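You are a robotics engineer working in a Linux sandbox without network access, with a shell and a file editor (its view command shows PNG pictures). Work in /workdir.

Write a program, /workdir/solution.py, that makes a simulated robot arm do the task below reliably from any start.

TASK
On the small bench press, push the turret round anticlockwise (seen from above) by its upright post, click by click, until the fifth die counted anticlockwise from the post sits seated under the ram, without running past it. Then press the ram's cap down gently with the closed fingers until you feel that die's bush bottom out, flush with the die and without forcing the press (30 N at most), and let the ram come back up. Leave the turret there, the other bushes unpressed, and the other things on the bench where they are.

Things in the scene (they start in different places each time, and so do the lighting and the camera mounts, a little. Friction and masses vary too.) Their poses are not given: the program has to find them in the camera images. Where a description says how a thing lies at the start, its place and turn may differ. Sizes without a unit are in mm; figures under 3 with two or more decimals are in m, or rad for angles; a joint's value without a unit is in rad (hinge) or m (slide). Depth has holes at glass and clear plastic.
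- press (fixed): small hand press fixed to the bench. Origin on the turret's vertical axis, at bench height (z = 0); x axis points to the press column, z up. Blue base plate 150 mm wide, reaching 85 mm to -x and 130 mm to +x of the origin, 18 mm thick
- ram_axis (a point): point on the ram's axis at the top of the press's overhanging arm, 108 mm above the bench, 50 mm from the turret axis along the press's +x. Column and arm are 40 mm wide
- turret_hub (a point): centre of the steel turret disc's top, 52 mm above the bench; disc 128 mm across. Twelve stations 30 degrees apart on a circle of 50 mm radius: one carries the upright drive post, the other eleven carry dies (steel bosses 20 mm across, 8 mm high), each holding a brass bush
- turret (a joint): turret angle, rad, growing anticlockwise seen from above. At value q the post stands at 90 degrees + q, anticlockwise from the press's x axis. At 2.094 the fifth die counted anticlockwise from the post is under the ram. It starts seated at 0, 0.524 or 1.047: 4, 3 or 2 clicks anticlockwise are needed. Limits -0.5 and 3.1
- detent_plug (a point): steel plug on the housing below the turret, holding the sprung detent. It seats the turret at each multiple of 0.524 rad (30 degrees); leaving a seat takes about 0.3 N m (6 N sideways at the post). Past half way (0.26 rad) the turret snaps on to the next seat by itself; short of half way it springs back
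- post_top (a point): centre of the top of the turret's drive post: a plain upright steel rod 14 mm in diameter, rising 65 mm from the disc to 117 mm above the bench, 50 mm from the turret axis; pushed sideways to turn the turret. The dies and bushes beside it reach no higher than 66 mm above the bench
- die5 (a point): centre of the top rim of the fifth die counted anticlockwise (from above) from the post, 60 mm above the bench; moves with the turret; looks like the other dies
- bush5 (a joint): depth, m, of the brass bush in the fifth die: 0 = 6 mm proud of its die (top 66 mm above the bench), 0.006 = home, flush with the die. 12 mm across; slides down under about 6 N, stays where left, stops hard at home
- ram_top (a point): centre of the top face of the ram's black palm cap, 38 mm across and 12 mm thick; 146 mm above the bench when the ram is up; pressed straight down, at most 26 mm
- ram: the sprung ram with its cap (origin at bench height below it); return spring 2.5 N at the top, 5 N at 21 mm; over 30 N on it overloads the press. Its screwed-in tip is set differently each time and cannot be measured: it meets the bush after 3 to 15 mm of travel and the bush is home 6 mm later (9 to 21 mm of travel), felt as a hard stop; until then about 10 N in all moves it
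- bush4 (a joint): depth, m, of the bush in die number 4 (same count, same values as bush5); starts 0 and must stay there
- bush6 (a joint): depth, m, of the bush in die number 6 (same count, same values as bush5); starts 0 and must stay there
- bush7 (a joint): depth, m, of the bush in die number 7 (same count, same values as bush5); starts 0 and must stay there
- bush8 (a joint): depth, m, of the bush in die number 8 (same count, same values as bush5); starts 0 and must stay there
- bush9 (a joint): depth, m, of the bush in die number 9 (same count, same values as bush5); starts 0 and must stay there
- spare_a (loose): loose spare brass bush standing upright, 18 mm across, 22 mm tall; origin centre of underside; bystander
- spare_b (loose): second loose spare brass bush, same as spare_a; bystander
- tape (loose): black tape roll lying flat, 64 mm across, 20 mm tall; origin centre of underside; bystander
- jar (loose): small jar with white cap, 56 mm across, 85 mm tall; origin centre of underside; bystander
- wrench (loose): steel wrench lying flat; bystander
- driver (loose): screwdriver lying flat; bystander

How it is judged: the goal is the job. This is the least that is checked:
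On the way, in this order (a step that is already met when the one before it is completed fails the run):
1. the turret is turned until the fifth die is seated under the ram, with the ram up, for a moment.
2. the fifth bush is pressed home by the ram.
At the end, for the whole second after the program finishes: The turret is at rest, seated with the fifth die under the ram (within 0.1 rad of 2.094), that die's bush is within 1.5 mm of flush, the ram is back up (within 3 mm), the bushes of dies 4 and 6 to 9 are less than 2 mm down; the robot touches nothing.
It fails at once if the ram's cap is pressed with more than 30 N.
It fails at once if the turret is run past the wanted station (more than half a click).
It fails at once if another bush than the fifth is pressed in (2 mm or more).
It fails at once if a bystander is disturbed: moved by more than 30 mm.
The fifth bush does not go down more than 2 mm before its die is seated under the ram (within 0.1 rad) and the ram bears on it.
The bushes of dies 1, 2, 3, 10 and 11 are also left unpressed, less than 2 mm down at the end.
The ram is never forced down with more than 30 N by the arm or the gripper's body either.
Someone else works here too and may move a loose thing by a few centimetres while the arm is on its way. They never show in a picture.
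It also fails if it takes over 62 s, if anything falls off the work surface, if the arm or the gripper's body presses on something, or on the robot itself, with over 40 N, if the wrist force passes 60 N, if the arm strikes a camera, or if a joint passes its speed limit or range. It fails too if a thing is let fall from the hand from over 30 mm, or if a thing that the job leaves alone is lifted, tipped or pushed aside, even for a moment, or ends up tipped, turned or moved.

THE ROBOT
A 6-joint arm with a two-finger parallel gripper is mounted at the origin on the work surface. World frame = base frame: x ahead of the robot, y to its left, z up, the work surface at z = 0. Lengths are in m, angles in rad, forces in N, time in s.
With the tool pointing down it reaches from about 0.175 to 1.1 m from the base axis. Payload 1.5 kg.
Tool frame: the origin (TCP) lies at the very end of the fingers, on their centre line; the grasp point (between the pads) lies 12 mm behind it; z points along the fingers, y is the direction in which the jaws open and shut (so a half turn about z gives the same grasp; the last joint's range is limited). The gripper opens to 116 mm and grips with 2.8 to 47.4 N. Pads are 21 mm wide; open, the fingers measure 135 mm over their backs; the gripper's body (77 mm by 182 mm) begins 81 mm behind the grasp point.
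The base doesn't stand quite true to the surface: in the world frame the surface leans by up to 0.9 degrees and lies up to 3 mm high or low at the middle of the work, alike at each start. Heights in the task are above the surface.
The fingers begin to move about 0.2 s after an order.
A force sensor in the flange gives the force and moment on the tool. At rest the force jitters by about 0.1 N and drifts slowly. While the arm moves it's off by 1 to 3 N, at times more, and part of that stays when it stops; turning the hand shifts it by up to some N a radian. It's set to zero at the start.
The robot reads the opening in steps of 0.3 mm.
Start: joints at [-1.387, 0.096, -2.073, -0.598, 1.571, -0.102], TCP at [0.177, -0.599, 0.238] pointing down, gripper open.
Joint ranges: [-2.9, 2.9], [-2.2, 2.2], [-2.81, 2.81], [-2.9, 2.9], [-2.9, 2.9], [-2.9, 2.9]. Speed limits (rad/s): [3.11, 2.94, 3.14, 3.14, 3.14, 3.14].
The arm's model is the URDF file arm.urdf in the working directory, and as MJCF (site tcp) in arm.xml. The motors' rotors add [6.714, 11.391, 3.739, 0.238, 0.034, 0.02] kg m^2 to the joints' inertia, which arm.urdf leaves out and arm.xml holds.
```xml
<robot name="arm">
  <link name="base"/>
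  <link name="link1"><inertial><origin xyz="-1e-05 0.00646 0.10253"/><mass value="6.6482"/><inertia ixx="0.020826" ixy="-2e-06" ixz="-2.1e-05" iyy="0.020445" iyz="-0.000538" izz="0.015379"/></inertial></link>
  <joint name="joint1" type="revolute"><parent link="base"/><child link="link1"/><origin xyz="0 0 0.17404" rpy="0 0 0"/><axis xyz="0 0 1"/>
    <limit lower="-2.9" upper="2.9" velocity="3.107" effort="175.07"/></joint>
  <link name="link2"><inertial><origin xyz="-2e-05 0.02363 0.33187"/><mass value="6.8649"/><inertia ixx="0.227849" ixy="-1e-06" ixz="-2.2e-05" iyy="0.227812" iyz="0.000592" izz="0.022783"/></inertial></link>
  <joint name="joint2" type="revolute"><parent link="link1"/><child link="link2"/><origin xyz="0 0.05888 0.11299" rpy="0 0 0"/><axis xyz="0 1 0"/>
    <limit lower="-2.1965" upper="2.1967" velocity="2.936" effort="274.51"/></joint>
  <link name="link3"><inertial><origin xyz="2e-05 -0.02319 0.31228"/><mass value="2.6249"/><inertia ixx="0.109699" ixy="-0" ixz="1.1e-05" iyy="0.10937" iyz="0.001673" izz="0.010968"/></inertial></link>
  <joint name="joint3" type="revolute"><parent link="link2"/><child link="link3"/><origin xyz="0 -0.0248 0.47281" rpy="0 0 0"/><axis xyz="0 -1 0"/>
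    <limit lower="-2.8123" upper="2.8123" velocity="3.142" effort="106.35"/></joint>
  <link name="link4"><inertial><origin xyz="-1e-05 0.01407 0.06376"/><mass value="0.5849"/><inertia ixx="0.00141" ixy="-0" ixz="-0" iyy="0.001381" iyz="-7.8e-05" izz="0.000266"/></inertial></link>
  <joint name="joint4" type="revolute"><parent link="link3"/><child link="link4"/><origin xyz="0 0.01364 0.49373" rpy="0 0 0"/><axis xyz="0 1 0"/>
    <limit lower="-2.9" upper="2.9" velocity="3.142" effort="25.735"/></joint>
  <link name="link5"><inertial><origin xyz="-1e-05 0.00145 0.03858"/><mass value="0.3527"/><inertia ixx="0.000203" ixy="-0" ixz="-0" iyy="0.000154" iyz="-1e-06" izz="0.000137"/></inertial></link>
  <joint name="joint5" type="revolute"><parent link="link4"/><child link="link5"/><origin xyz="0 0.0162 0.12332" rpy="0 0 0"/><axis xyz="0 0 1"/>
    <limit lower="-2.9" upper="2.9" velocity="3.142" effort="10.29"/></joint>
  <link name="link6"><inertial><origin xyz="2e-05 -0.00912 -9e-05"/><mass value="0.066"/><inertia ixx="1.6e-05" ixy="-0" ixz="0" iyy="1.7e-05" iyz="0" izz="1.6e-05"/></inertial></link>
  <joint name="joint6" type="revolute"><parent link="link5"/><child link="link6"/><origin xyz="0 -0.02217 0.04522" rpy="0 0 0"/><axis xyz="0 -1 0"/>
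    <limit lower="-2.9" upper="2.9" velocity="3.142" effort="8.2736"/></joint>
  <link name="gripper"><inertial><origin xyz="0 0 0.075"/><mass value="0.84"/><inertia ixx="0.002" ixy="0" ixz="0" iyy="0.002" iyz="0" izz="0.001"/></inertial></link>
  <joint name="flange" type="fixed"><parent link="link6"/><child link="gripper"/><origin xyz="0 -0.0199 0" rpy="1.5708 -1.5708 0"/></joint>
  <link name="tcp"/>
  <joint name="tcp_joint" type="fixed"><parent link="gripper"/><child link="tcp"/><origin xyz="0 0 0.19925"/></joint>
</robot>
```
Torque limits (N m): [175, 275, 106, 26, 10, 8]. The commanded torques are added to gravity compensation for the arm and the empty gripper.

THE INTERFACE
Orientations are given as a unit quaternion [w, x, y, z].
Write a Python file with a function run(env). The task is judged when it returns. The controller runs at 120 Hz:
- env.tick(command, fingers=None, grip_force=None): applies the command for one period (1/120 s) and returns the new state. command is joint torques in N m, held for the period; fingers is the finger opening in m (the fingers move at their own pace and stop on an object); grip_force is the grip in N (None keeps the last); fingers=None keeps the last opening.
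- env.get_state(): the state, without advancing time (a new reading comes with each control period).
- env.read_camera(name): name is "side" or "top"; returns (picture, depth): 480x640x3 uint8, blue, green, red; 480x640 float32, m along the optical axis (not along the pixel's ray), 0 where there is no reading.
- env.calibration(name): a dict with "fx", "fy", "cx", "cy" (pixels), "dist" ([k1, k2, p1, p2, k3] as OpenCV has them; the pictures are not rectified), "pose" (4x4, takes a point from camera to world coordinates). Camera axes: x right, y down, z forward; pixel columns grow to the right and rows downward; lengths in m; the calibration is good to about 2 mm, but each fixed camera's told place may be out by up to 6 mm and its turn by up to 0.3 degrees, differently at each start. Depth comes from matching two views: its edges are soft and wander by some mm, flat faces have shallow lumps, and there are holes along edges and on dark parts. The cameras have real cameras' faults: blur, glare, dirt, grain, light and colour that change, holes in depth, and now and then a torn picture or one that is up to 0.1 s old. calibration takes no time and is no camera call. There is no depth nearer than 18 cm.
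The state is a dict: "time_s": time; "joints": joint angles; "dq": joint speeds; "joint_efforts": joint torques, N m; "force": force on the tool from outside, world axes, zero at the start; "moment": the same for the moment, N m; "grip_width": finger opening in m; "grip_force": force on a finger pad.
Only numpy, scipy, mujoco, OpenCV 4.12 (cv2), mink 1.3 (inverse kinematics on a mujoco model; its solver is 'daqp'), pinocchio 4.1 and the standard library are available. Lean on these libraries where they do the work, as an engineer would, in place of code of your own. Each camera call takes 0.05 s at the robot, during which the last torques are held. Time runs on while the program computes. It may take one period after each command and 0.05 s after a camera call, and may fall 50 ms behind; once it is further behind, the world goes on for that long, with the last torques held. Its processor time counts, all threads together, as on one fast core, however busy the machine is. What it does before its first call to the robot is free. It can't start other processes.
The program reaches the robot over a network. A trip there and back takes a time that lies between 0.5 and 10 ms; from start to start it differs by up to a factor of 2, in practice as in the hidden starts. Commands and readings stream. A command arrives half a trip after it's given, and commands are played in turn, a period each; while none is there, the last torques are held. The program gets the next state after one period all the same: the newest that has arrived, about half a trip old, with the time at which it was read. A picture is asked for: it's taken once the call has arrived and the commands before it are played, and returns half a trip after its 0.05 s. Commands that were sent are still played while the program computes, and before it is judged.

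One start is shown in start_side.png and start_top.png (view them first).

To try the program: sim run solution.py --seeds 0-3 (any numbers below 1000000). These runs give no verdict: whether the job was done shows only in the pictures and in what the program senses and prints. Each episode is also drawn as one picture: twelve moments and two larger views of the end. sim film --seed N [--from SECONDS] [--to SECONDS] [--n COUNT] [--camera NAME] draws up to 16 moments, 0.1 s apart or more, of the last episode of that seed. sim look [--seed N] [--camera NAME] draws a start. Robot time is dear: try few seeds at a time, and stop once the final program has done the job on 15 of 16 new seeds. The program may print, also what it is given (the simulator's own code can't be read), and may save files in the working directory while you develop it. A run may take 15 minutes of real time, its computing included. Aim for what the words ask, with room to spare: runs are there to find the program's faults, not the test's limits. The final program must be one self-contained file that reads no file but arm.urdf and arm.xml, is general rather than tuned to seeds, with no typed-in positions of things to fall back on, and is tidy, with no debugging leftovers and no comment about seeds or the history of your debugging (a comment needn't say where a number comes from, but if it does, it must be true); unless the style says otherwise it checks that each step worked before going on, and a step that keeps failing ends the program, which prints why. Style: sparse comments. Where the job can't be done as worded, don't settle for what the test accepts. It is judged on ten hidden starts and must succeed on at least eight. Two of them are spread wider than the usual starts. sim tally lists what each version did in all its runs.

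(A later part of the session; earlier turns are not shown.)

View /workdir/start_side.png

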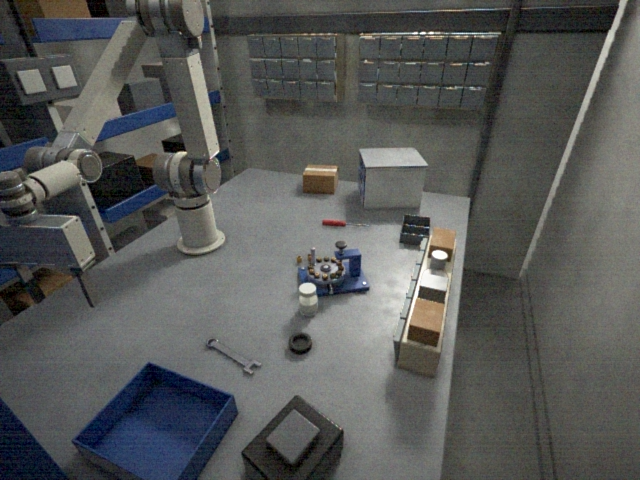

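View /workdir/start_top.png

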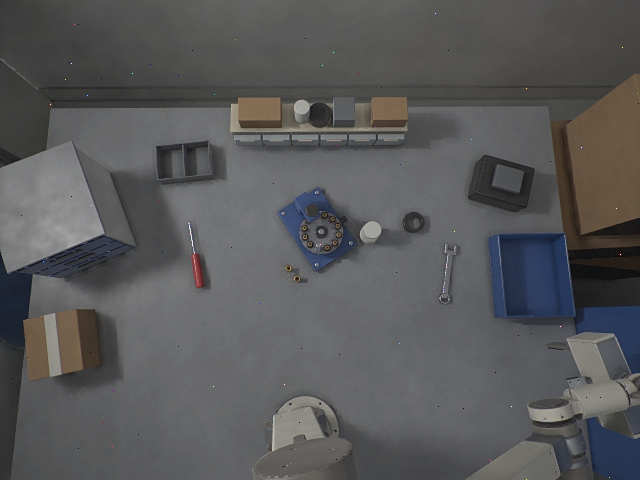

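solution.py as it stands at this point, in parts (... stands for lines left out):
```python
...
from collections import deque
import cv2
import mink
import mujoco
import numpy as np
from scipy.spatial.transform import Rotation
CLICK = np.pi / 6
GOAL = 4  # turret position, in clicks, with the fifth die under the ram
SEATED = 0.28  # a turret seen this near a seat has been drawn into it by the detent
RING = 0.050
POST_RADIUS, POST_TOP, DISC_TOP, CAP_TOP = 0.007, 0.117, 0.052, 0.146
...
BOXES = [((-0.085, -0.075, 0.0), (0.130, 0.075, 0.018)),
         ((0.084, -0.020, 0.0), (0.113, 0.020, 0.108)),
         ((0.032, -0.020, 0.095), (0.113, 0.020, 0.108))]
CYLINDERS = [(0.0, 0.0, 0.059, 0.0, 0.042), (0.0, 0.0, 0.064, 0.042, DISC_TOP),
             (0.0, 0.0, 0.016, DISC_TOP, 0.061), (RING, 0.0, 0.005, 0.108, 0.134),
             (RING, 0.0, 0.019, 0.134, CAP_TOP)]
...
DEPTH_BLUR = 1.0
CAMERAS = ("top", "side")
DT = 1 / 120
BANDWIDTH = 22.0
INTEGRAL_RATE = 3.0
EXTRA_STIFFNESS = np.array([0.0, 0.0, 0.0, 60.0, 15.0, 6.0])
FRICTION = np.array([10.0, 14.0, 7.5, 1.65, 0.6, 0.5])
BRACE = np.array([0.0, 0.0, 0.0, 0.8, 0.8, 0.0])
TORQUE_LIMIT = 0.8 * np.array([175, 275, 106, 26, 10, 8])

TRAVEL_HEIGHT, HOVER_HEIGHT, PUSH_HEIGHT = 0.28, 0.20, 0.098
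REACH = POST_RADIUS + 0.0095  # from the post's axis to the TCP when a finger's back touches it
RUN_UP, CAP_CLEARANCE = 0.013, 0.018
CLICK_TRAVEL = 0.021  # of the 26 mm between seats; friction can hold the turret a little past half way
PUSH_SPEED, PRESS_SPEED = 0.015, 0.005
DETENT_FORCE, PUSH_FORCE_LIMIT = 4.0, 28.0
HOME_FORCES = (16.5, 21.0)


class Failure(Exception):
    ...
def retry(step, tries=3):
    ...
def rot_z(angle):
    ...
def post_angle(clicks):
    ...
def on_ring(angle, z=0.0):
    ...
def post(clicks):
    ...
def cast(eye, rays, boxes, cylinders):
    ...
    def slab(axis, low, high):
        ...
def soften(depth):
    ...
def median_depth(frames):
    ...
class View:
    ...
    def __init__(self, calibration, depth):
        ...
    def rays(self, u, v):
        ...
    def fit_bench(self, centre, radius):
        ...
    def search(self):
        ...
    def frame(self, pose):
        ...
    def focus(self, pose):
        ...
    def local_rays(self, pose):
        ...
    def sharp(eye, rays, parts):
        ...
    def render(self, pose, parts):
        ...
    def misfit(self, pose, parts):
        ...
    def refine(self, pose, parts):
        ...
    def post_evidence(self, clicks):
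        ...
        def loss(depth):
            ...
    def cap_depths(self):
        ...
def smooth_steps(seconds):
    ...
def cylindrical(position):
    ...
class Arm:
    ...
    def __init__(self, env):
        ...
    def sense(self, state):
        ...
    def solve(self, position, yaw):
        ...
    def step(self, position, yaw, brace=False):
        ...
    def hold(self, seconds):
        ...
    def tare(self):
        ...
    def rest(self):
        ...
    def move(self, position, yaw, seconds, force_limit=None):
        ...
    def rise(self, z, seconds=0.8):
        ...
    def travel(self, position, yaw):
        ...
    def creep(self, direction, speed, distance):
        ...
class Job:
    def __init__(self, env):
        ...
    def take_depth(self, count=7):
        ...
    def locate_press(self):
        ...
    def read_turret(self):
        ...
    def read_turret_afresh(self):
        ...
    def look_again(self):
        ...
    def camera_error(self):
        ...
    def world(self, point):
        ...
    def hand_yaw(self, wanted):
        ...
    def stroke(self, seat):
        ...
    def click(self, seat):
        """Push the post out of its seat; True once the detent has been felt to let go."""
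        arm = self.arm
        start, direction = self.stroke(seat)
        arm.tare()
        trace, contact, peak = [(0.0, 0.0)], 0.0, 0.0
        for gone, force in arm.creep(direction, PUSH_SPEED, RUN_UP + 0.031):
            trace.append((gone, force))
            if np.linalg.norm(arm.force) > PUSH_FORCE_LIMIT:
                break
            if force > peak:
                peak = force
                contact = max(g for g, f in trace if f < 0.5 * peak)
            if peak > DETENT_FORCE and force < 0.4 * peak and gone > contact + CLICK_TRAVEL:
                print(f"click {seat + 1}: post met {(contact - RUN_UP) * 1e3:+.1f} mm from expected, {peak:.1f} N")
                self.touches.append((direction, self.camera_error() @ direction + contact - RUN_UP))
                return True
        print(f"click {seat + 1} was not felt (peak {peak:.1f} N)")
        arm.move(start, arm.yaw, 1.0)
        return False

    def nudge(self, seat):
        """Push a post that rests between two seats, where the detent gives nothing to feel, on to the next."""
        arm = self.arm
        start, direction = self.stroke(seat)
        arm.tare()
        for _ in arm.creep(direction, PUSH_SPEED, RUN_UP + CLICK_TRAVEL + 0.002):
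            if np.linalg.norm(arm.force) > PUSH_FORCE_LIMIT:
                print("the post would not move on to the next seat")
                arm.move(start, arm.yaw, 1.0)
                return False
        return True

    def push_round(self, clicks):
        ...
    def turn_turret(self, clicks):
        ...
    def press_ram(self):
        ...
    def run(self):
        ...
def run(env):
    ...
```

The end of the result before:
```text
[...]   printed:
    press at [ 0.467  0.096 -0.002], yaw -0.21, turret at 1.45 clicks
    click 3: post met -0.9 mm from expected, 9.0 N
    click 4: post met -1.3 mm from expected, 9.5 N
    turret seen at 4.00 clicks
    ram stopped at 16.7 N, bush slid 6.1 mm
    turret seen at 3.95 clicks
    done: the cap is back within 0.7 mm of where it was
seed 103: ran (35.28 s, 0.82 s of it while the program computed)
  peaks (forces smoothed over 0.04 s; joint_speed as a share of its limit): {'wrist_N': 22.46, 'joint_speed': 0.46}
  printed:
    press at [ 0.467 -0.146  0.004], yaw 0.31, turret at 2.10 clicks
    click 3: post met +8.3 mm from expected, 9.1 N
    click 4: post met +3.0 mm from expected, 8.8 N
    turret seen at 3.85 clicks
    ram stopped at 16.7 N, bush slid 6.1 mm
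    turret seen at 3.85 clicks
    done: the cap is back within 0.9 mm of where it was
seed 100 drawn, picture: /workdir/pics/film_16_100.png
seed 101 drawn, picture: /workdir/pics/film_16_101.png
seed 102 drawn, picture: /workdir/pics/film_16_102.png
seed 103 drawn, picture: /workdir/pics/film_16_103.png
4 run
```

```bash
cd /workdir; python3 - <<'E'
from solution import *
import pickle
for f in 'r02 r03 r04'.split():
  d=pickle.load(open('data/%s.pkl'%f,'rb'));v=View(d['cal'][0],d['dep'][0][0]);P=v.points
  print([ (x,round(float(np.percentile(P[(abs(P[:,0]-x)<.01)&(abs(P[:,1])<.35),2],99.5)),3)) for x in np.arange(.72,.92,.02).round(2).tolist()])
  print([ (x,round(float(np.percentile(P[(abs(P[:,1]-x)<.02)&(abs(P[:,0]-.5)<.25),2],99.5)),3)) for x in np.arange(-.64,.7,.08).round(2).tolist()])
E
```

View /workdir/pics/film_16_100.png

```text
[(0.72, 0.007), (0.74, 0.032), (0.76, 0.025), (0.78, 0.028), (0.8, 0.027), (0.82, 0.086), (0.84, 0.097), (0.86, 0.152), (0.88, 0.159), (0.9, 0.159), (0.92, 0.155)]
[(-0.64, 0.28), (-0.56, 0.438), (-0.48, 0.012), (-0.4, 0.015), (-0.32, 0.018), (-0.24, 0.021), (-0.16, 0.091), (-0.08, 0.148), (-0.0, 0.081), (0.08, 0.009), (0.16, 0.004), (0.24, 0.003), (0.32, 0.03), (0.4, 0.027), (0.48, 0.001), (0.56, 0.205), (0.64, 0.204)]
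[(0.72, 0.009), (0.74, 0.034), (0.76, 0.025), (0.78, 0.022), (0.8, 0.025), (0.82, 0.089), (0.84, 0.094), (0.86, 0.156), (0.88, 0.158), (0.9, 0.16), (0.92, 0.157)]
[(-0.64, 0.102), (-0.56, 0.44), (-0.48, 0.013), (-0.4, 0.017), (-0.32, 0.024), (-0.24, 0.011), (-0.16, 0.091), (-0.08, 0.149), (-0.0, 0.1), (0.08, 0.009), (0.16, 0.006), (0.24, 0.004), (0.32, 0.031), (0.4, 0.03), (0.48, 0.002), (0.56, 0.206), (0.64, 0.206)]
[(0.72, 0.025), (0.74, 0.022), (0.76, 0.016), (0.78, 0.016), (0.8, 0.017), (0.82, 0.08), (0.84, 0.103), (0.86, 0.145), (0.88, 0.149), (0.9, 0.15), (0.92, 0.142)]
[(-0.64, 0.087), (-0.56, 0.43), (-0.48, 0.047), (-0.4, -0.0), (-0.32, 0.011), (-0.24, -0.001), (-0.16, -0.002), (-0.08, -0.003), (-0.0, -0.003), (0.08, 0.079), (0.16, 0.055), (0.24, 0.136), (0.32, 0.022), (0.4, 0.02), (0.48, -0.007), (0.56, 0.199), (0.64, 0.199)]
```

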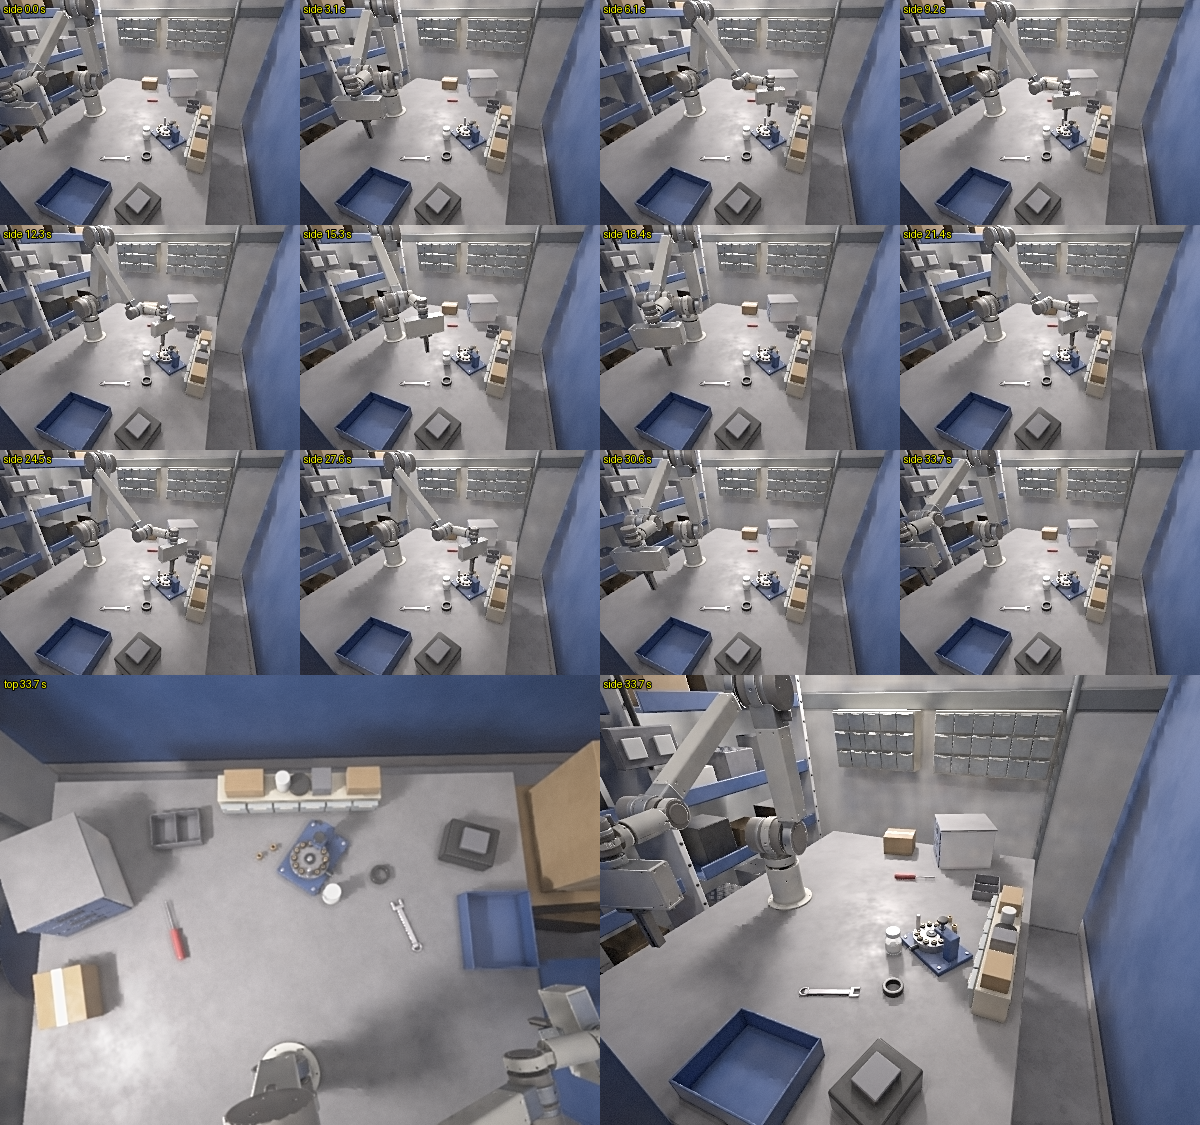

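```bash
cd /workdir; python3 - <<'E'
s=open('solution.py').read()
def rep(a,b):
    global s
    assert s.count(a)==1,a
    s=s.replace(a,b)
rep("= 0.013, 0.018","= 0.017, 0.018")
rep("RUN_UP + 0.031","RUN_UP + 0.035")
rep('''            if np.linalg.norm(arm.force) > PUSH_FORCE_LIMIT:
                break
            if force > peak:''','''            overrun = peak > DETENT_FORCE and gone > contact + CLICK_TRAVEL + 0.004
            if overrun or np.linalg.norm(arm.force) > PUSH_FORCE_LIMIT:
                break
            if force > peak:''')
open('solution.py','w').write(s)
E
cat solution.py; sim run solution.py --seeds 200-203;  sim run solution.py --seeds 204-207
```

```text
"""Click a bench press's turret round to its fifth die, then press that die's bush home."""
from collections import deque

import cv2
import mink
import mujoco
import numpy as np
from scipy.spatial.transform import Rotation

CLICK = np.pi / 6
GOAL = 4  # turret position, in clicks, with the fifth die under the ram
SEATED = 0.28  # a turret seen this near a seat has been drawn into it by the detent
RING = 0.050
POST_RADIUS, POST_TOP, DISC_TOP, CAP_TOP = 0.007, 0.117, 0.052, 0.146

# The press in its own frame. Boxes: (low corner, high corner); cylinders: (x, y, radius, bottom, top).
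BOXES = [((-0.085, -0.075, 0.0), (0.130, 0.075, 0.018)),
         ((0.084, -0.020, 0.0), (0.113, 0.020, 0.108)),
         ((0.032, -0.020, 0.095), (0.113, 0.020, 0.108))]
CYLINDERS = [(0.0, 0.0, 0.059, 0.0, 0.042), (0.0, 0.0, 0.064, 0.042, DISC_TOP),
             (0.0, 0.0, 0.016, DISC_TOP, 0.061), (RING, 0.0, 0.005, 0.108, 0.134),
             (RING, 0.0, 0.019, 0.134, CAP_TOP)]
CYLINDERS += [(RING * np.cos(k * CLICK), RING * np.sin(k * CLICK), 0.009, DISC_TOP, 0.063) for k in range(12)]
DEPTH_BLUR = 1.0
CAMERAS = ("top", "side")

DT = 1 / 120
BANDWIDTH = 22.0
INTEGRAL_RATE = 3.0
EXTRA_STIFFNESS = np.array([0.0, 0.0, 0.0, 60.0, 15.0, 6.0])
FRICTION = np.array([10.0, 14.0, 7.5, 1.65, 0.6, 0.5])
BRACE = np.array([0.0, 0.0, 0.0, 0.8, 0.8, 0.0])
TORQUE_LIMIT = 0.8 * np.array([175, 275, 106, 26, 10, 8])

TRAVEL_HEIGHT, HOVER_HEIGHT, PUSH_HEIGHT = 0.28, 0.20, 0.098
REACH = POST_RADIUS + 0.0095  # from the post's axis to the TCP when a finger's back touches it
RUN_UP, CAP_CLEARANCE = 0.017, 0.018
CLICK_TRAVEL = 0.021  # of the 26 mm between seats; friction can hold the turret a little past half way
PUSH_SPEED, PRESS_SPEED = 0.015, 0.005
DETENT_FORCE, PUSH_FORCE_LIMIT = 4.0, 28.0
HOME_FORCES = (16.5, 21.0)


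class Failure(Exception):
    pass


def retry(step, tries=3):
    for _ in range(tries - 1):
        try:
            return step()
        except Failure as failure:
            print(f"trying again: {failure}")
    return step()


def rot_z(angle):
    return Rotation.from_euler("z", angle).as_matrix()


def post_angle(clicks):
    return np.pi / 2 + clicks * CLICK


def on_ring(angle, z=0.0):
    return np.array([RING * np.cos(angle), RING * np.sin(angle), z])


def post(clicks):
    return (*on_ring(post_angle(clicks))[:2], POST_RADIUS, DISC_TOP, POST_TOP)


def cast(eye, rays, boxes, cylinders):
    """Depth at which each ray first meets one of the solids."""
    depth = np.full(rays.shape[1:], np.inf, np.float32)
    eye = eye.astype(np.float32)
    inverse = 1 / np.where(rays == 0, np.float32(1e-9), rays)

    def slab(axis, low, high):
        a, b = (low - eye[axis]) * inverse[axis], (high - eye[axis]) * inverse[axis]
        return np.minimum(a, b), np.maximum(a, b)

    for low, high in boxes:
        enter, leave = zip(*(slab(k, low[k], high[k]) for k in range(3)))
        enter, leave = np.maximum.reduce(enter), np.minimum.reduce(leave)
        depth = np.where(enter < leave, np.minimum(depth, enter), depth)
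    flat = rays[0] ** 2 + rays[1] ** 2 + 1e-12
    for x, y, radius, bottom, top in cylinders:
        dx, dy = float(x - eye[0]), float(y - eye[1])
        middle = (dx * rays[0] + dy * rays[1]) / flat
        half_sq = (radius ** 2 - (dx * rays[1] - dy * rays[0]) ** 2 / flat) / flat
        half = np.sqrt(np.maximum(half_sq, 0))
        enter, leave = slab(2, bottom, top)
        enter, leave = np.maximum(enter, middle - half), np.minimum(leave, middle + half)
        depth = np.where(enter < leave, np.minimum(depth, enter), depth)
    return depth


def soften(depth):
    """A depth picture rendered at double resolution, as the camera would give it."""
    depth = cv2.resize(depth, None, fx=0.5, fy=0.5, interpolation=cv2.INTER_AREA)
    return cv2.GaussianBlur(depth, (0, 0), DEPTH_BLUR)


def median_depth(frames):
    stack = np.sort(np.array(frames), axis=0)
    valid = (stack > 0).sum(axis=0)
    middle = len(frames) - 1 - np.maximum(valid - 1, 0) // 2
    depth = np.take_along_axis(stack, middle[None], axis=0)[0]
    return np.where(valid >= 2, depth, np.nan)


class View:
    """One fixed camera and the press's pose as this camera sees it."""

    def __init__(self, calibration, depth):
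        c = calibration
        self.matrix = np.array([[c["fx"], 0, c["cx"]], [0, c["fy"], c["cy"]], [0, 0, 1]])
        self.dist = np.asarray(c["dist"], float)
        self.turn, self.eye = np.asarray(c["pose"])[:3, :3], np.asarray(c["pose"])[:3, 3]
        self.depth = depth
        v, u = np.mgrid[0:depth.shape[0], 0:depth.shape[1]]
        keep = np.isfinite(depth)
        self.points = self.rays(u[keep], v[keep]) * depth[keep][:, None] + self.eye

    def rays(self, u, v):
        pixels = np.stack([u, v], axis=-1).reshape(-1, 1, 2).astype(float)
        xy = cv2.undistortPoints(pixels, self.matrix, self.dist).reshape(-1, 2)
        return np.c_[xy, np.ones(len(xy))] @ self.turn.T

    def fit_bench(self, centre, radius):
        """The bench as z = plane . (x, y, 1)."""
        p = self.points[::3]
        p = p[np.hypot(*(p[:, :2] - centre).T) < radius]
        rows, plane = np.c_[p[:, :2], np.ones(len(p))], np.zeros(3)
        for band in (0.025, 0.012, 0.006, 0.004):
            flat = np.abs(p[:, 2] - rows @ plane) < band
            if flat.sum() < 200:
                raise Failure("the bench is not visible")
            plane = np.linalg.lstsq(rows[flat], p[flat, 2], rcond=None)[0]
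        self.plane = plane

    def search(self):
        """Rough (x, y, yaw) of the press, by matching its height map within the arm's reach."""
        cell, half, corner, size = 0.006, 24, np.array([0.0, -0.75]), (180, 250)
        self.fit_bench(np.array([0.5, 0.0]), 0.4)
        p = self.points
        index = np.round((p[:, :2] - corner) / cell).astype(int)
        height = p[:, 2] - p[:, :2] @ self.plane[:2] - self.plane[2]
        keep = (index >= 0).all(axis=1) & (index < size).all(axis=1)
        heights = np.zeros(size, np.float32)
        np.maximum.at(heights, tuple(index[keep].T), np.minimum(height[keep], 0.2).astype(np.float32))
        heights = cv2.GaussianBlur(heights, (0, 0), 1.0)
        grid = np.mgrid[-half:half + 1, -half:half + 1] * cell
        best = (np.inf, None)
        for yaw in np.radians(np.arange(-180, 180, 10)):
            x, y = np.tensordot(rot_z(-yaw)[:2, :2], grid, 1)
            model = np.zeros(x.shape, np.float32)
            for low, high in BOXES:
                inside = (x > low[0]) & (x < high[0]) & (y > low[1]) & (y < high[1])
                model[inside] = np.maximum(model[inside], high[2])
            for cx, cy, radius, _, top in CYLINDERS:
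                inside = np.hypot(x - cx, y - cy) < radius
                model[inside] = np.maximum(model[inside], top)
            mask = cv2.dilate((model > 0).astype(np.float32), np.ones((3, 3)))
            cost = cv2.matchTemplate(heights, cv2.GaussianBlur(model, (0, 0), 1.0), cv2.TM_SQDIFF, mask=mask)
            lowest, _, (j, i), _ = cv2.minMaxLoc(cost / mask.sum())
            if lowest < best[0]:
                best = (lowest, np.r_[corner + (np.array([i, j]) + half) * cell, yaw])
        return best[1]

    def frame(self, pose):
        lean = Rotation.from_rotvec([self.plane[1], -self.plane[0], 0]).as_matrix()
        return lean @ rot_z(pose[2]), np.r_[pose[:2], self.plane @ np.r_[pose[:2], 1]]

    def focus(self, pose):
        turn, origin = self.frame(pose)
        corners = [(x, y, z) for x in (-0.095, 0.14) for y in (-0.085, 0.085) for z in (0, 0.03)]
        corners += [(x, y, 0.16) for x in (-0.07, 0.12) for y in (-0.06, 0.06)]
        seen = (np.array(corners) @ turn.T + origin - self.eye) @ self.turn
        pixels = cv2.projectPoints(seen, np.zeros(3), np.zeros(3), self.matrix, self.dist)[0].reshape(-1, 2)
        (u0, v0), (u1, v1) = np.clip([pixels.min(0), pixels.max(0)], 0, self.depth.shape[::-1]).astype(int)
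        if min(u1 - u0, v1 - v0) < 20:
            raise Failure("the press is outside a camera's picture")
        self.window = np.s_[v0:v1, u0:u1]
        v, u = np.mgrid[2 * v0:2 * v1, 2 * u0:2 * u1] / 2 - 0.25
        self.window_rays = self.rays(u, v).T.reshape(3, *u.shape).astype(np.float32)

    def local_rays(self, pose):
        turn, origin = self.frame(pose)
        return turn.T @ (self.eye - origin), np.tensordot(turn.T.astype(np.float32), self.window_rays, 1)

    @staticmethod
    def sharp(eye, rays, parts):
        return np.minimum(cast(eye, rays, BOXES, CYLINDERS + parts), float(-eye[2]) / rays[2])

    def render(self, pose, parts):
        return soften(self.sharp(*self.local_rays(pose), parts))

    def misfit(self, pose, parts):
        return np.nan_to_num(self.render(pose, parts) - self.depth[self.window])

    def refine(self, pose, parts):
        """Fit the pose by comparing a rendered, blurred depth picture with the measured one."""
        self.fit_bench(pose[:2], 0.25)
        self.focus(pose)
        steps = np.diag([0.001, 0.001, 0.015])
        for scale in (0.03, 0.015, 0.008, 0.005, 0.005, 0.005):
            error = self.misfit(pose, parts).ravel()
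            slopes = np.array([(self.misfit(pose + s, parts) - self.misfit(pose - s, parts)).ravel() / 2 for s in steps]).T
            weight = 1 / np.sqrt(1 + (error / scale) ** 2) / np.sqrt(1 + (slopes ** 2).sum(axis=1) / 0.005 ** 2)
            pose = pose - steps @ np.linalg.lstsq(slopes * weight[:, None], error * weight, rcond=None)[0]
        self.pose = pose

    def post_evidence(self, clicks):
        """For each turret position, how much better the depth is explained with the post standing there."""
        turn, origin = self.frame(self.pose)
        nearest = (origin + POST_TOP * turn[:, 2] - self.eye) @ self.turn[:, 2] - 0.07
        measured = np.where(self.depth[self.window] > nearest, self.depth[self.window], np.nan)

        def loss(depth):
            return np.nansum(np.log1p(((depth - measured) / 0.02) ** 2))

        eye, rays = self.local_rays(self.pose)
        bare = self.sharp(eye, rays, [])
        without = loss(soften(bare))
        return np.array([without - loss(soften(np.minimum(bare, cast(eye, rays, [], [post(c)])))) for c in clicks])

    def cap_depths(self):
        eye, rays = self.local_rays(self.pose)
        face = np.isfinite(cast(eye, rays, [], [(RING, 0.0, 0.012, CAP_TOP - 0.001, CAP_TOP)]))
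        return self.depth[self.window][face[::2, ::2]]


def smooth_steps(seconds):
    t = np.linspace(0, 1, round(seconds / DT) + 1)[1:]
    return t ** 3 * (10 - 15 * t + 6 * t * t)


def cylindrical(position):
    return np.array([np.hypot(*position[:2]), np.arctan2(position[1], position[0]), position[2]])


class Arm:
    """Torque control of a downward-pointing tool, given by its position and yaw."""

    def __init__(self, env):
        self.env = env
        self.model = mujoco.MjModel.from_xml_path("arm.xml")
        self.model.opt.gravity[:] = 0
        self.data = mujoco.MjData(self.model)
        self.ik = mink.Configuration(self.model)
        self.task = mink.FrameTask("tcp", "site", position_cost=1.0, orientation_cost=0.3)
        self.limits = [mink.ConfigurationLimit(self.model)]
        self.mass, self.jacobian = np.zeros((6, 6)), np.zeros((3, 6))
        self.integral, self.force_zero = np.zeros(6), np.zeros(3)
        self.forces = deque(maxlen=24)
        self.sense(env.get_state())
        turn = self.data.site("tcp").xmat
        self.goal, self.yaw = self.position, np.arctan2(turn[3], turn[0])
        self.ik.update(self.q)
        self.q_ref, self.dq_ref = self.solve(self.goal, self.yaw), np.zeros(6)

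    def sense(self, state):
        self.q, self.dq = np.array(state["joints"]), np.array(state["dq"])
        self.data.qpos[:], self.data.qvel[:] = self.q, self.dq
        mujoco.mj_forward(self.model, self.data)
        mujoco.mj_fullM(self.model, self.data, self.mass)
        mujoco.mj_jacSite(self.model, self.data, self.jacobian, None, self.model.site("tcp").id)
        self.position = self.data.site("tcp").xpos.copy()
        self.forces.append(np.array(state["force"]))
        self.force = np.mean(list(self.forces)[-4:], axis=0) - self.force_zero

    def solve(self, position, yaw):
        turn = mink.SO3.from_rpy_radians(np.pi, 0.0, yaw)
        self.task.set_target(mink.SE3.from_rotation_and_translation(turn, position))
        for _ in range(2):
            self.ik.integrate_inplace(mink.solve_ik(self.ik, [self.task], DT, "daqp", 1e-9, limits=self.limits), DT)
        return self.ik.q

    def step(self, position, yaw, brace=False):
        """One control period; with brace, the wrist joints take up the measured contact force."""
        self.goal, self.yaw = position, yaw
        q_ref = self.solve(position, yaw)
        dq_ref = (q_ref - self.q_ref) / DT
        ddq_ref = np.clip((dq_ref - self.dq_ref) / DT, -4, 4)
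        error = self.q_ref - DT * dq_ref - self.q
        self.q_ref, self.dq_ref = q_ref, dq_ref
        spring = self.mass @ (BANDWIDTH ** 2 * error) + EXTRA_STIFFNESS * error
        self.integral = np.clip(self.integral + INTEGRAL_RATE * DT * spring, -FRICTION, FRICTION)
        torque = self.mass @ (ddq_ref + 1.5 * BANDWIDTH * (dq_ref - self.dq)) + self.data.qfrc_bias
        torque += spring + self.integral + FRICTION * (0.8 * np.tanh(dq_ref / 0.003) + 0.6 * dq_ref)
        if brace:
            torque -= BRACE * (self.force @ self.jacobian)
        self.sense(self.env.tick(np.clip(torque, -TORQUE_LIMIT, TORQUE_LIMIT)))

    def hold(self, seconds):
        for _ in range(round(seconds / DT)):
            self.step(self.goal, self.yaw)

    def tare(self):
        self.hold(0.25)
        self.force_zero = np.mean(self.forces, axis=0)
        self.force = np.zeros(3)

    def rest(self):
        """Leave the arm to its gravity compensation and joint friction."""
        self.integral[:] = 0
        for _ in range(3):
            self.sense(self.env.tick(np.zeros(6)))

    def move(self, position, yaw, seconds, force_limit=None):
        """Swing about the base axis to a pose; False if stopped by the force limit."""
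        start, end = np.r_[cylindrical(self.goal), self.yaw], np.r_[cylindrical(position), yaw]
        for s in smooth_steps(seconds):
            radius, azimuth, z, yaw = start + s * (end - start)
            self.step(np.array([radius * np.cos(azimuth), radius * np.sin(azimuth), z]), yaw)
            if force_limit and np.linalg.norm(self.force) > force_limit:
                return False
        return True

    def rise(self, z, seconds=0.8):
        self.move(np.r_[self.goal[:2], z], self.yaw, seconds)

    def travel(self, position, yaw):
        distance = np.linalg.norm(position - self.goal)
        self.move(position, yaw, max(0.8 + 2.0 * distance, 0.9 * abs(yaw - self.yaw)))

    def creep(self, direction, speed, distance):
        """Advance slowly in a straight line, yielding (distance gone, resisting force) each period."""
        start, sent, ticks = self.goal, 0.0, 0
        while sent < distance:
            ticks += 1
            sent += speed * DT * min(1.0, ticks * DT / 0.15)
            self.step(start + sent * direction, self.yaw, brace=True)
            yield (self.position - start) @ direction, -self.force @ direction


class Job:
    def __init__(self, env):
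        self.env = env
        self.arm = Arm(env)
        self.lookout = (np.r_[self.arm.goal[:2], TRAVEL_HEIGHT], self.arm.yaw)
        self.touches = []

    def take_depth(self, count=7):
        self.arm.rest()
        frames = [[self.env.read_camera(name)[1] for name in CAMERAS] for _ in range(count)]
        return [median_depth(stack) for stack in zip(*frames)]

    def locate_press(self):
        """Find the press's frame; returns the turret's position in clicks."""
        self.views = [View(self.env.calibration(name), depth) for name, depth in zip(CAMERAS, self.take_depth())]
        pose = self.views[0].search()
        for view in self.views:
            view.refine(pose, [])
            pose = view.pose
        clicks = self.read_turret()
        for view in self.views:
            view.refine(view.pose, [post(clicks)])
        poses = np.array([view.pose for view in self.views])
        apart = poses[0] - poses[1]
        if np.hypot(*apart[:2]) > 0.03 or abs(apart[2]) > 0.15:
            raise Failure("the cameras disagree on where the press is")
        self.press_yaw = poses[:, 2].mean()
        self.turn = self.views[0].frame(poses.mean(axis=0))[0]
        self.origin = np.mean([view.frame(view.pose)[1] for view in self.views], axis=0)
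        print(f"press at {self.origin.round(3)}, yaw {self.press_yaw:.2f}, turret at {clicks:.2f} clicks")
        return clicks

    def read_turret(self):
        clicks = np.arange(-1.0, 6.0, 0.05)
        evidence = np.sum([view.post_evidence(clicks) for view in self.views], axis=0)
        best = clicks[evidence.argmax()]
        if evidence.max() < max(5.0, 1.5 * evidence[np.abs(clicks - best) > 0.7].max()):
            raise Failure("the post cannot be made out")
        return best

    def read_turret_afresh(self):
        for view, depth in zip(self.views, self.take_depth()):
            view.depth = depth
        return self.read_turret()

    def look_again(self):
        """Get out of both cameras' way and read the turret's position."""
        self.arm.rise(self.origin[2] + HOVER_HEIGHT)
        self.arm.travel(*self.lookout)
        self.arm.hold(0.1)
        clicks = retry(self.read_turret_afresh)
        print(f"turret seen at {clicks:.2f} clicks")
        return clicks

    def camera_error(self):
        """Shift of the press from where the cameras put it, as told by the touches on the post."""
        if not self.touches:
            return np.zeros(3)
        directions, offsets = map(np.array, zip(*self.touches))
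        return np.linalg.solve(directions.T @ directions + 0.1 * np.eye(3), directions.T @ offsets)

    def world(self, point):
        return self.origin + self.turn @ point + self.camera_error()

    def hand_yaw(self, wanted):
        """The half turn of this yaw that keeps the last joint nearest the middle of its range."""
        return wanted - np.pi * np.round((wanted - cylindrical(self.origin)[1]) / np.pi)

    def stroke(self, seat):
        """Start point and direction of a straight push that follows the post's arc out of this seat."""
        direction = self.turn @ on_ring(post_angle(seat + 0.3) + np.pi / 2) / RING
        return self.world(on_ring(post_angle(seat), PUSH_HEIGHT)) - (REACH + RUN_UP) * direction, direction

    def click(self, seat):
        """Push the post out of its seat; True once the detent has been felt to let go."""
        arm = self.arm
        start, direction = self.stroke(seat)
        arm.tare()
        trace, contact, peak = [(0.0, 0.0)], 0.0, 0.0
        for gone, force in arm.creep(direction, PUSH_SPEED, RUN_UP + 0.035):
            trace.append((gone, force))
            overrun = peak > DETENT_FORCE and gone > contact + CLICK_TRAVEL + 0.004
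            if overrun or np.linalg.norm(arm.force) > PUSH_FORCE_LIMIT:
                break
            if force > peak:
                peak = force
                contact = max(g for g, f in trace if f < 0.5 * peak)
            if peak > DETENT_FORCE and force < 0.4 * peak and gone > contact + CLICK_TRAVEL:
                print(f"click {seat + 1}: post met {(contact - RUN_UP) * 1e3:+.1f} mm from expected, {peak:.1f} N")
                self.touches.append((direction, self.camera_error() @ direction + contact - RUN_UP))
                return True
        print(f"click {seat + 1} was not felt (peak {peak:.1f} N)")
        arm.move(start, arm.yaw, 1.0)
        return False

    def nudge(self, seat):
        """Push a post that rests between two seats, where the detent gives nothing to feel, on to the next."""
        arm = self.arm
        start, direction = self.stroke(seat)
        arm.tare()
        for _ in arm.creep(direction, PUSH_SPEED, RUN_UP + CLICK_TRAVEL + 0.002):
            if np.linalg.norm(arm.force) > PUSH_FORCE_LIMIT:
                print("the post would not move on to the next seat")
                arm.move(start, arm.yaw, 1.0)
                return False
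        return True

    def push_round(self, clicks):
        """Click on towards the goal, stopping at the first push that goes wrong."""
        arm = self.arm
        first = min(int(np.floor(clicks + SEATED)), GOAL - 1)
        half_sweep = (GOAL - 1 - first) * CLICK / 2
        yaw = self.hand_yaw(self.press_yaw + post_angle(first + 0.3) + half_sweep) - half_sweep
        start = self.stroke(first)[0]
        arm.travel(np.r_[start[:2], self.origin[2] + HOVER_HEIGHT], yaw)
        arm.rise(self.origin[2] + POST_TOP + 0.018, 0.7)
        arm.tare()
        if not arm.move(start, yaw, 1.8, force_limit=6.0):
            print("the fingers met something on the way down beside the post")
            return
        for seat in range(first, GOAL):
            if seat > first:
                arm.move(self.stroke(seat)[0], arm.yaw + CLICK, 0.7)
            push = self.nudge if clicks - seat > SEATED else self.click
            if not push(seat):
                return
            arm.move(arm.goal - 0.007 * self.stroke(seat)[1], arm.yaw, 0.35)

    def turn_turret(self, clicks):
        for _ in range(3):
            if clicks > GOAL - SEATED:
                break
            self.push_round(clicks)
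            clicks = self.look_again()
        if abs(clicks - GOAL) > SEATED:
            raise Failure(f"the turret stands at {clicks:.2f} clicks instead of {GOAL}")

    def press_ram(self):
        """Press the cap until the bush has slid its 6 mm and stopped hard, then let the ram up."""
        arm = self.arm
        start = self.world(np.array([RING, 0.0, CAP_TOP + CAP_CLEARANCE]))
        arm.travel(np.r_[start[:2], self.origin[2] + HOVER_HEIGHT], self.hand_yaw(self.press_yaw))
        arm.move(start, arm.yaw, 0.8)
        met = None
        for home_force in HOME_FORCES:
            arm.tare()
            recent = deque(maxlen=24)
            for gone, force in arm.creep(-self.turn[:, 2], PRESS_SPEED, CAP_CLEARANCE + 0.033):
                recent.append(force)
                # The bush shows as a sudden rise to more than the return spring alone can give.
                if met is None and force > 5.5 and force - min(recent) > 2.5:
                    met = gone
                if force > home_force or np.linalg.norm(arm.force) > home_force + 4.0:
                    break
            arm.move(start, arm.yaw, 1.6)
            slid = 0.0 if met is None else gone - met
            print(f"ram stopped at {force:.1f} N, bush slid {slid * 1e3:.1f} mm")
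            if slid > 0.005 and force > home_force - 3.0 and force - min(recent) > 3.0:
                return
        raise Failure("the bush was not felt to slide home")

    def run(self):
        self.env.tick(np.zeros(6), fingers=0.0, grip_force=30.0)
        clicks = retry(self.locate_press)
        self.arm.rise(TRAVEL_HEIGHT, 0.6)
        self.turn_turret(clicks)
        cap_before = np.concatenate([view.cap_depths() for view in self.views])
        self.press_ram()
        if abs(self.look_again() - GOAL) > SEATED:
            raise Failure("the turret has left its seat")
        sunk = np.nanmedian(np.concatenate([view.cap_depths() for view in self.views]) - cap_before)
        if not sunk < 0.003:
            raise Failure("the ram is not seen to be back up")
        print(f"done: the cap is back within {abs(sunk) * 1e3:.1f} mm of where it was")


def run(env):
    try:
        Job(env).run()
    except Failure as failure:
        print(f"stopped: {failure}")
seed 200: ran (44.04 s, 1.04 s of it while the program computed)
  peaks (forces smoothed over 0.04 s; joint_speed as a share of its limit): {'wrist_N': 22.68, 'joint_speed': 0.44}
  printed:
    press at [0.499 0.069 0.001], yaw 0.13, turret at -0.05 clicks
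    click 1: post met -0.7 mm from expected, 9.0 N
    click 2: post met +0.3 mm from expected, 8.5 N
    click 3: post met +0.1 mm from expected, 8.9 N
    click 4: post met +0.0 mm from expected, 9.1 N
    turret seen at 4.05 clicks
    ram stopped at 17.5 N, bush slid 6.1 mm
    turret seen at 4.05 clicks
    done: the cap is back within 0.7 mm of where it was
seed 201: ran (41.85 s, 0.97 s of it while the program computed)
  peaks (forces smoothed over 0.04 s; joint_speed as a share of its limit): {'wrist_N': 21.15, 'joint_speed': 0.43}
  printed:
    press at [0.57  0.075 0.001], yaw -0.04, turret at 1.55 clicks
    click 3: post met +5.0 mm from expected, 9.0 N
    click 4: post met +0.3 mm from expected, 8.9 N
    turret seen at 3.95 clicks
    ram stopped at 17.1 N, bush slid 6.1 mm
    turret seen at 3.95 clicks
    done: the cap is back within 1.1 mm of where it was
seed 202: ran (44.58 s, 0.91 s of it while the program computed)
  peaks (forces smoothed over 0.04 s; joint_speed as a share of its limit): {'wrist_N': 22.66, 'joint_speed': 0.45}
  printed:
    press at [0.547 0.031 0.004], yaw 0.34, turret at 0.00 clicks
    click 1: post met +2.9 mm from expected, 8.5 N
    click 2: post met +0.7 mm from expected, 8.5 N
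    click 3: post met +0.2 mm from expected, 9.2 N
    click 4: post met +0.1 mm from expected, 8.8 N
    turret seen at 3.95 clicks
    ram stopped at 16.9 N, bush slid 6.1 mm
    turret seen at 3.95 clicks
    done: the cap is back within 0.3 mm of where it was
seed 203: ran (42.79 s, 0.81 s of it while the program computed)
  peaks (forces smoothed over 0.04 s; joint_speed as a share of its limit): {'wrist_N': 22.1, 'joint_speed': 0.44}
  printed:
    press at [ 0.555 -0.103  0.002], yaw -0.18, turret at 0.50 clicks
    click 2: post met +2.3 mm from expected, 8.7 N
    click 3: post met +1.0 mm from expected, 9.2 N
    click 4: post met +0.4 mm from expected, 9.6 N
    turret seen at 3.90 clicks
    ram stopped at 16.7 N, bush slid 6.1 mm
    turret seen at 3.90 clicks
    done: the cap is back within 0.3 mm of where it was
seed 200 drawn, picture: /workdir/pics/film_20_200.png
seed 201 drawn, picture: /workdir/pics/film_20_201.png
seed 202 drawn, picture: /workdir/pics/film_20_202.png
seed 203 drawn, picture: /workdir/pics/film_20_203.png
4 run
seed 204: ran (45.6 s, 0.86 s of it while the program computed)
  peaks (forces smoothed over 0.04 s; joint_speed as a share of its limit): {'wrist_N': 20.32, 'joint_speed': 0.43}
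  printed:
    press at [0.591 0.097 0.001], yaw -0.18, turret at -0.10 clicks
    click 1: post met +3.9 mm from expected, 9.2 N
    click 2: post met -2.1 mm from expected, 8.2 N
    click 3: post met -1.6 mm from expected, 8.4 N
    click 4: post met -0.8 mm from expected, 9.4 N
    turret seen at 4.05 clicks
    ram stopped at 17.3 N, bush slid 6.1 mm
    turret seen at 4.05 clicks
    done: the cap is back within 0.5 mm of where it was
seed 205: ran (39.49 s, 0.82 s of it while the program computed)
  peaks (forces smoothed over 0.04 s; joint_speed as a share of its limit): {'wrist_N': 20.0, 'joint_speed': 0.44}
  printed:
    press at [ 0.637 -0.078  0.001], yaw -0.20, turret at 0.95 clicks
    click 2: post met +0.6 mm from expected, 8.2 N
    click 3: post met +1.2 mm from expected, 9.1 N
    click 4: post met +0.6 mm from expected, 9.8 N
    turret seen at 3.95 clicks
    ram stopped at 16.6 N, bush slid 6.1 mm
    turret seen at 4.00 clicks
    done: the cap is back within 0.6 mm of where it was
seed 206: ran (33.37 s, 0.77 s of it while the program computed)
  peaks (forces smoothed over 0.04 s; joint_speed as a share of its limit): {'wrist_N': 21.35, 'joint_speed': 0.44}
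  printed:
    press at [ 0.517 -0.077 -0.002], yaw -0.13, turret at 2.00 clicks
    click 3: post met +3.4 mm from expected, 9.0 N
    click 4: post met +0.3 mm from expected, 8.7 N
    turret seen at 4.05 clicks
    ram stopped at 16.5 N, bush slid 6.1 mm
    turret seen at 4.05 clicks
    done: the cap is back within 1.1 mm of where it was
seed 207: ran (35.3 s, 0.78 s of it while the program computed)
  peaks (forces smoothed over 0.04 s; joint_speed as a share of its limit): {'wrist_N': 19.23, 'joint_speed': 0.44}
  printed:
    press at [ 0.622  0.044 -0.001], yaw 0.01, turret at 2.05 clicks
    click 3: post met -0.8 mm from expected, 8.6 N
    click 4: post met +2.0 mm from expected, 9.6 N
    turret seen at 3.95 clicks
    ram stopped at 16.9 N, bush slid 6.1 mm
    turret seen at 4.00 clicks
    done: the cap is back within 0.7 mm of where it was
seed 204 drawn, picture: /workdir/pics/film_24_204.png
seed 205 drawn, picture: /workdir/pics/film_24_205.png
seed 206 drawn, picture: /workdir/pics/film_24_206.png
seed 207 drawn, picture: /workdir/pics/film_24_207.png
4 run
```

```bash
cd /workdir; sim run solution.py --seeds 208-211 | grep -v drawn;  sim run solution.py --seeds 212-215; sim tally
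```

```text
seed 208: ran (34.92 s, 1.03 s of it while the program computed)
  peaks (forces smoothed over 0.04 s; joint_speed as a share of its limit): {'wrist_N': 20.13, 'joint_speed': 0.44}
  printed:
    press at [ 0.633 -0.041  0.002], yaw 0.01, turret at 1.95 clicks
    click 3: post met -1.6 mm from expected, 8.9 N
    click 4: post met -1.4 mm from expected, 9.9 N
    turret seen at 4.05 clicks
    ram stopped at 16.7 N, bush slid 6.1 mm
    turret seen at 4.00 clicks
    done: the cap is back within 0.9 mm of where it was
seed 209: ran (43.92 s, 1.18 s of it while the program computed)
  peaks (forces smoothed over 0.04 s; joint_speed as a share of its limit): {'wrist_N': 21.12, 'joint_speed': 0.5}
  printed:
    press at [0.58  0.057 0.002], yaw -0.50, turret at -0.05 clicks
    click 1: post met +2.6 mm from expected, 8.7 N
    click 2: post met -1.3 mm from expected, 9.7 N
    click 3: post met -1.0 mm from expected, 9.2 N
    click 4: post met -0.6 mm from expected, 8.8 N
    turret seen at 4.00 clicks
    ram stopped at 17.0 N, bush slid 6.1 mm
    turret seen at 4.00 clicks
    done: the cap is back within 0.1 mm of where it was
seed 210: ran (44.12 s, 0.88 s of it while the program computed)
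  peaks (forces smoothed over 0.04 s; joint_speed as a share of its limit): {'wrist_N': 20.81, 'joint_speed': 0.44}
  printed:
    press at [ 0.567  0.109 -0.001], yaw 0.42, turret at 0.00 clicks
    click 1: post met -3.8 mm from expected, 8.5 N
    click 2: post met -2.2 mm from expected, 8.6 N
    click 3: post met -1.0 mm from expected, 8.6 N
    click 4: post met -0.2 mm from expected, 8.7 N
    turret seen at 3.90 clicks
    ram stopped at 16.8 N, bush slid 6.1 mm
    turret seen at 3.90 clicks
    done: the cap is back within 0.2 mm of where it was
seed 211: ran (42.21 s, 0.63 s of it while the program computed)
  peaks (forces smoothed over 0.04 s; joint_speed as a share of its limit): {'wrist_N': 20.29, 'joint_speed': 0.45}
  printed:
    press at [ 0.654 -0.052  0.001], yaw 0.24, turret at 0.55 clicks
    click 2: post met -3.4 mm from expected, 8.7 N
    click 3: post met +0.7 mm from expected, 9.7 N
    click 4: post met +0.7 mm from expected, 9.6 N
    turret seen at 4.00 clicks
    ram stopped at 16.7 N, bush slid 6.1 mm
    turret seen at 4.00 clicks
    done: the cap is back within 0.4 mm of where it was
4 run
seed 212: ran (40.66 s, 0.85 s of it while the program computed)
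  peaks (forces smoothed over 0.04 s; joint_speed as a share of its limit): {'wrist_N': 21.64, 'joint_speed': 0.44}
  printed:
    press at [ 0.539 -0.071 -0.004], yaw -0.16, turret at 0.00 clicks
    click 1: post met +1.5 mm from expected, 8.4 N
    click 2: post met +0.4 mm from expected, 8.6 N
    click 3: post met +0.1 mm from expected, 8.9 N
    click 4: post met +0.0 mm from expected, 9.6 N
    turret seen at 3.95 clicks
    ram stopped at 17.3 N, bush slid 6.1 mm
    turret seen at 3.95 clicks
    done: the cap is back within 0.4 mm of where it was
seed 213: ran (38.92 s, 0.82 s of it while the program computed)
  peaks (forces smoothed over 0.04 s; joint_speed as a share of its limit): {'wrist_N': 20.37, 'joint_speed': 0.44}
  printed:
    press at [0.626 0.009 0.001], yaw -0.01, turret at 1.00 clicks
    click 2: post met -5.4 mm from expected, 7.8 N
    click 3: post met +0.4 mm from expected, 9.4 N
    click 4: post met +0.6 mm from expected, 9.3 N
    turret seen at 4.00 clicks
    ram stopped at 16.7 N, bush slid 6.1 mm
    turret seen at 4.05 clicks
    done: the cap is back within 0.7 mm of where it was
seed 214: ran (37.63 s, 0.82 s of it while the program computed)
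  peaks (forces smoothed over 0.04 s; joint_speed as a share of its limit): {'wrist_N': 21.11, 'joint_speed': 0.45}
  printed:
    press at [ 0.553 -0.115  0.002], yaw 0.18, turret at 1.05 clicks
    click 2: post met +0.0 mm from expected, 8.4 N
    click 3: post met +0.8 mm from expected, 8.7 N
    click 4: post met +0.5 mm from expected, 9.2 N
    turret seen at 4.00 clicks
    ram stopped at 17.0 N, bush slid 6.1 mm
    turret seen at 4.00 clicks
    done: the cap is back within 0.5 mm of where it was
seed 215: ran (39.45 s, 0.84 s of it while the program computed)
  peaks (forces smoothed over 0.04 s; joint_speed as a share of its limit): {'wrist_N': 19.97, 'joint_speed': 0.45}
  printed:
    press at [ 0.64  -0.098  0.002], yaw 0.41, turret at 0.95 clicks
    click 2: post met +1.2 mm from expected, 8.7 N
    click 3: post met +0.0 mm from expected, 9.9 N
    click 4: post met -0.0 mm from expected, 8.9 N
    turret seen at 4.00 clicks
    ram stopped at 16.6 N, bush slid 6.1 mm
    turret seen at 4.00 clicks
    done: the cap is back within 0.4 mm of where it was
seed 212 drawn, picture: /workdir/pics/film_32_212.png
seed 213 drawn, picture: /workdir/pics/film_32_213.png
seed 214 drawn, picture: /workdir/pics/film_32_214.png
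seed 215 drawn, picture: /workdir/pics/film_32_215.png
4 run
version 1, grab.py: 1 runs, on seeds 0; peak wrist force 0 N, highest fall 0 mm, largest shift of a thing to be left alone 0 mm
version 2, e1.py: 1 runs, on seeds 1; peak wrist force 1 N, highest fall 0 mm, largest shift of a thing to be left alone 0 mm
version 3, dev.py: 1 runs, on seeds 1; peak wrist force 0 N, highest fall 0 mm, largest shift of a thing to be left alone 0 mm
version 4, grab2.py: 5 runs, on seeds 2-6; peak wrist force 0 N, highest fall 0 mm, largest shift of a thing to be left alone 0 mm
version 5, dev.py: 1 runs, on seeds 3; peak wrist force 22 N, highest fall 0 mm, largest shift of a thing to be left alone 0 mm
version 6, dev.py: 3 runs, on seeds 0-2; peak wrist force 21 N, highest fall 0 mm, largest shift of a thing to be left alone 0 mm
version 7, solution.py: 4 runs, on seeds 100-103; peak wrist force 23 N, highest fall 0 mm, largest shift of a thing to be left alone 0 mm
version 8, solution.py as it stands: 16 runs, on seeds 200-215; peak wrist force 23 N, highest fall 0 mm, largest shift of a thing to be left alone 0 mm
```

View /workdir/pics/film_32_215.png

```bash
cd /workdir; rm -rf data __pycache__ o.png o2.png grab.py grab2.py v.py p.py per.py arm.py t.py t2.py t3.py x1.py e1.py dev.py dbg.py pl.py plot.py; ls
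```

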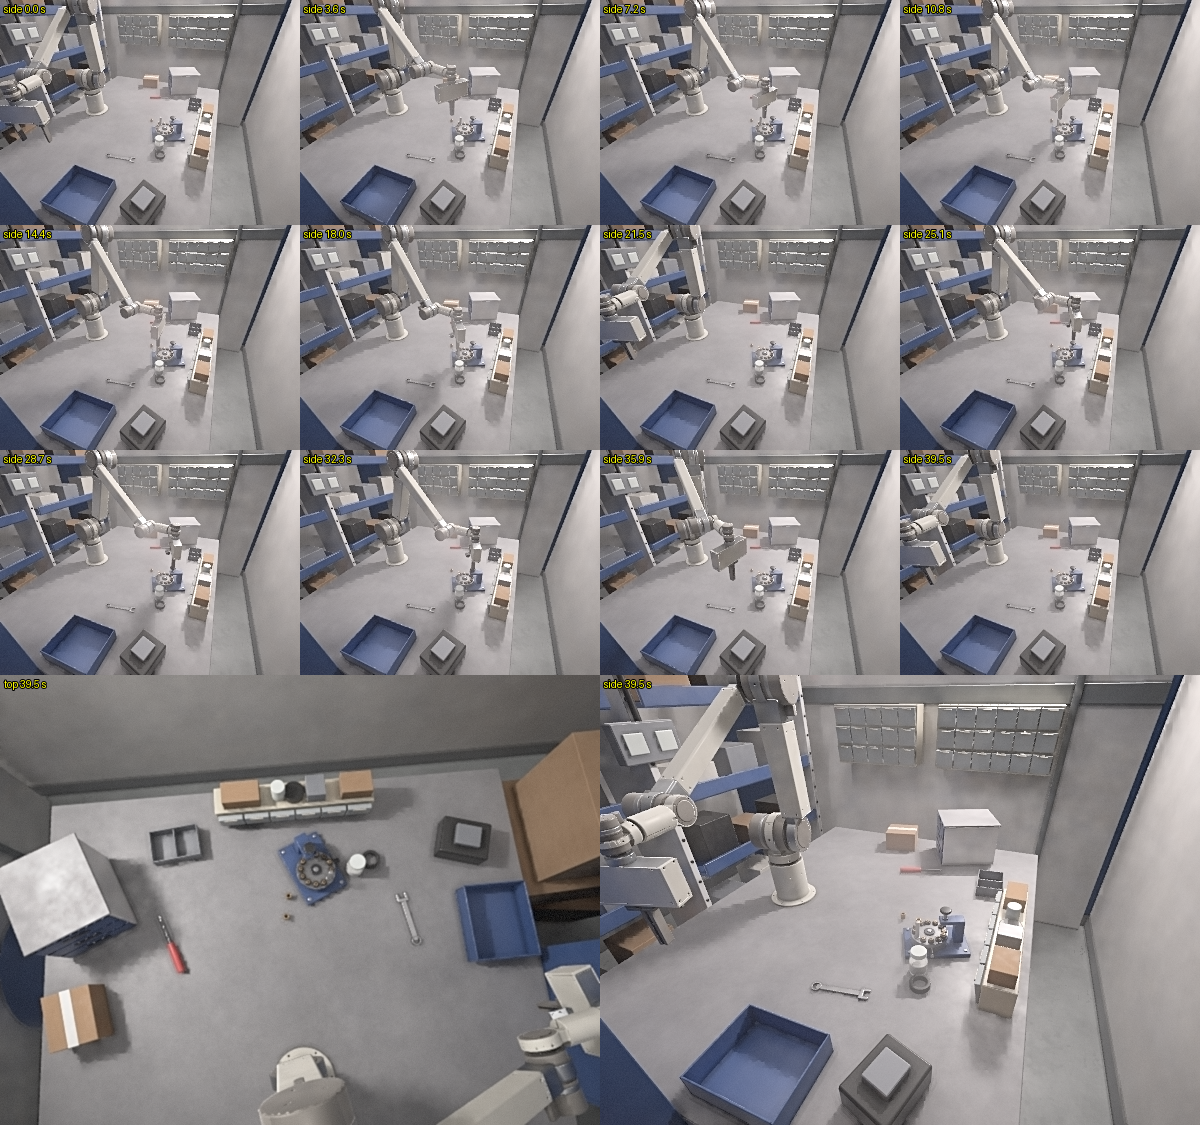

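```text
arm.urdf
arm.xml
pics
solution.py
start_side.png
start_top.png
```

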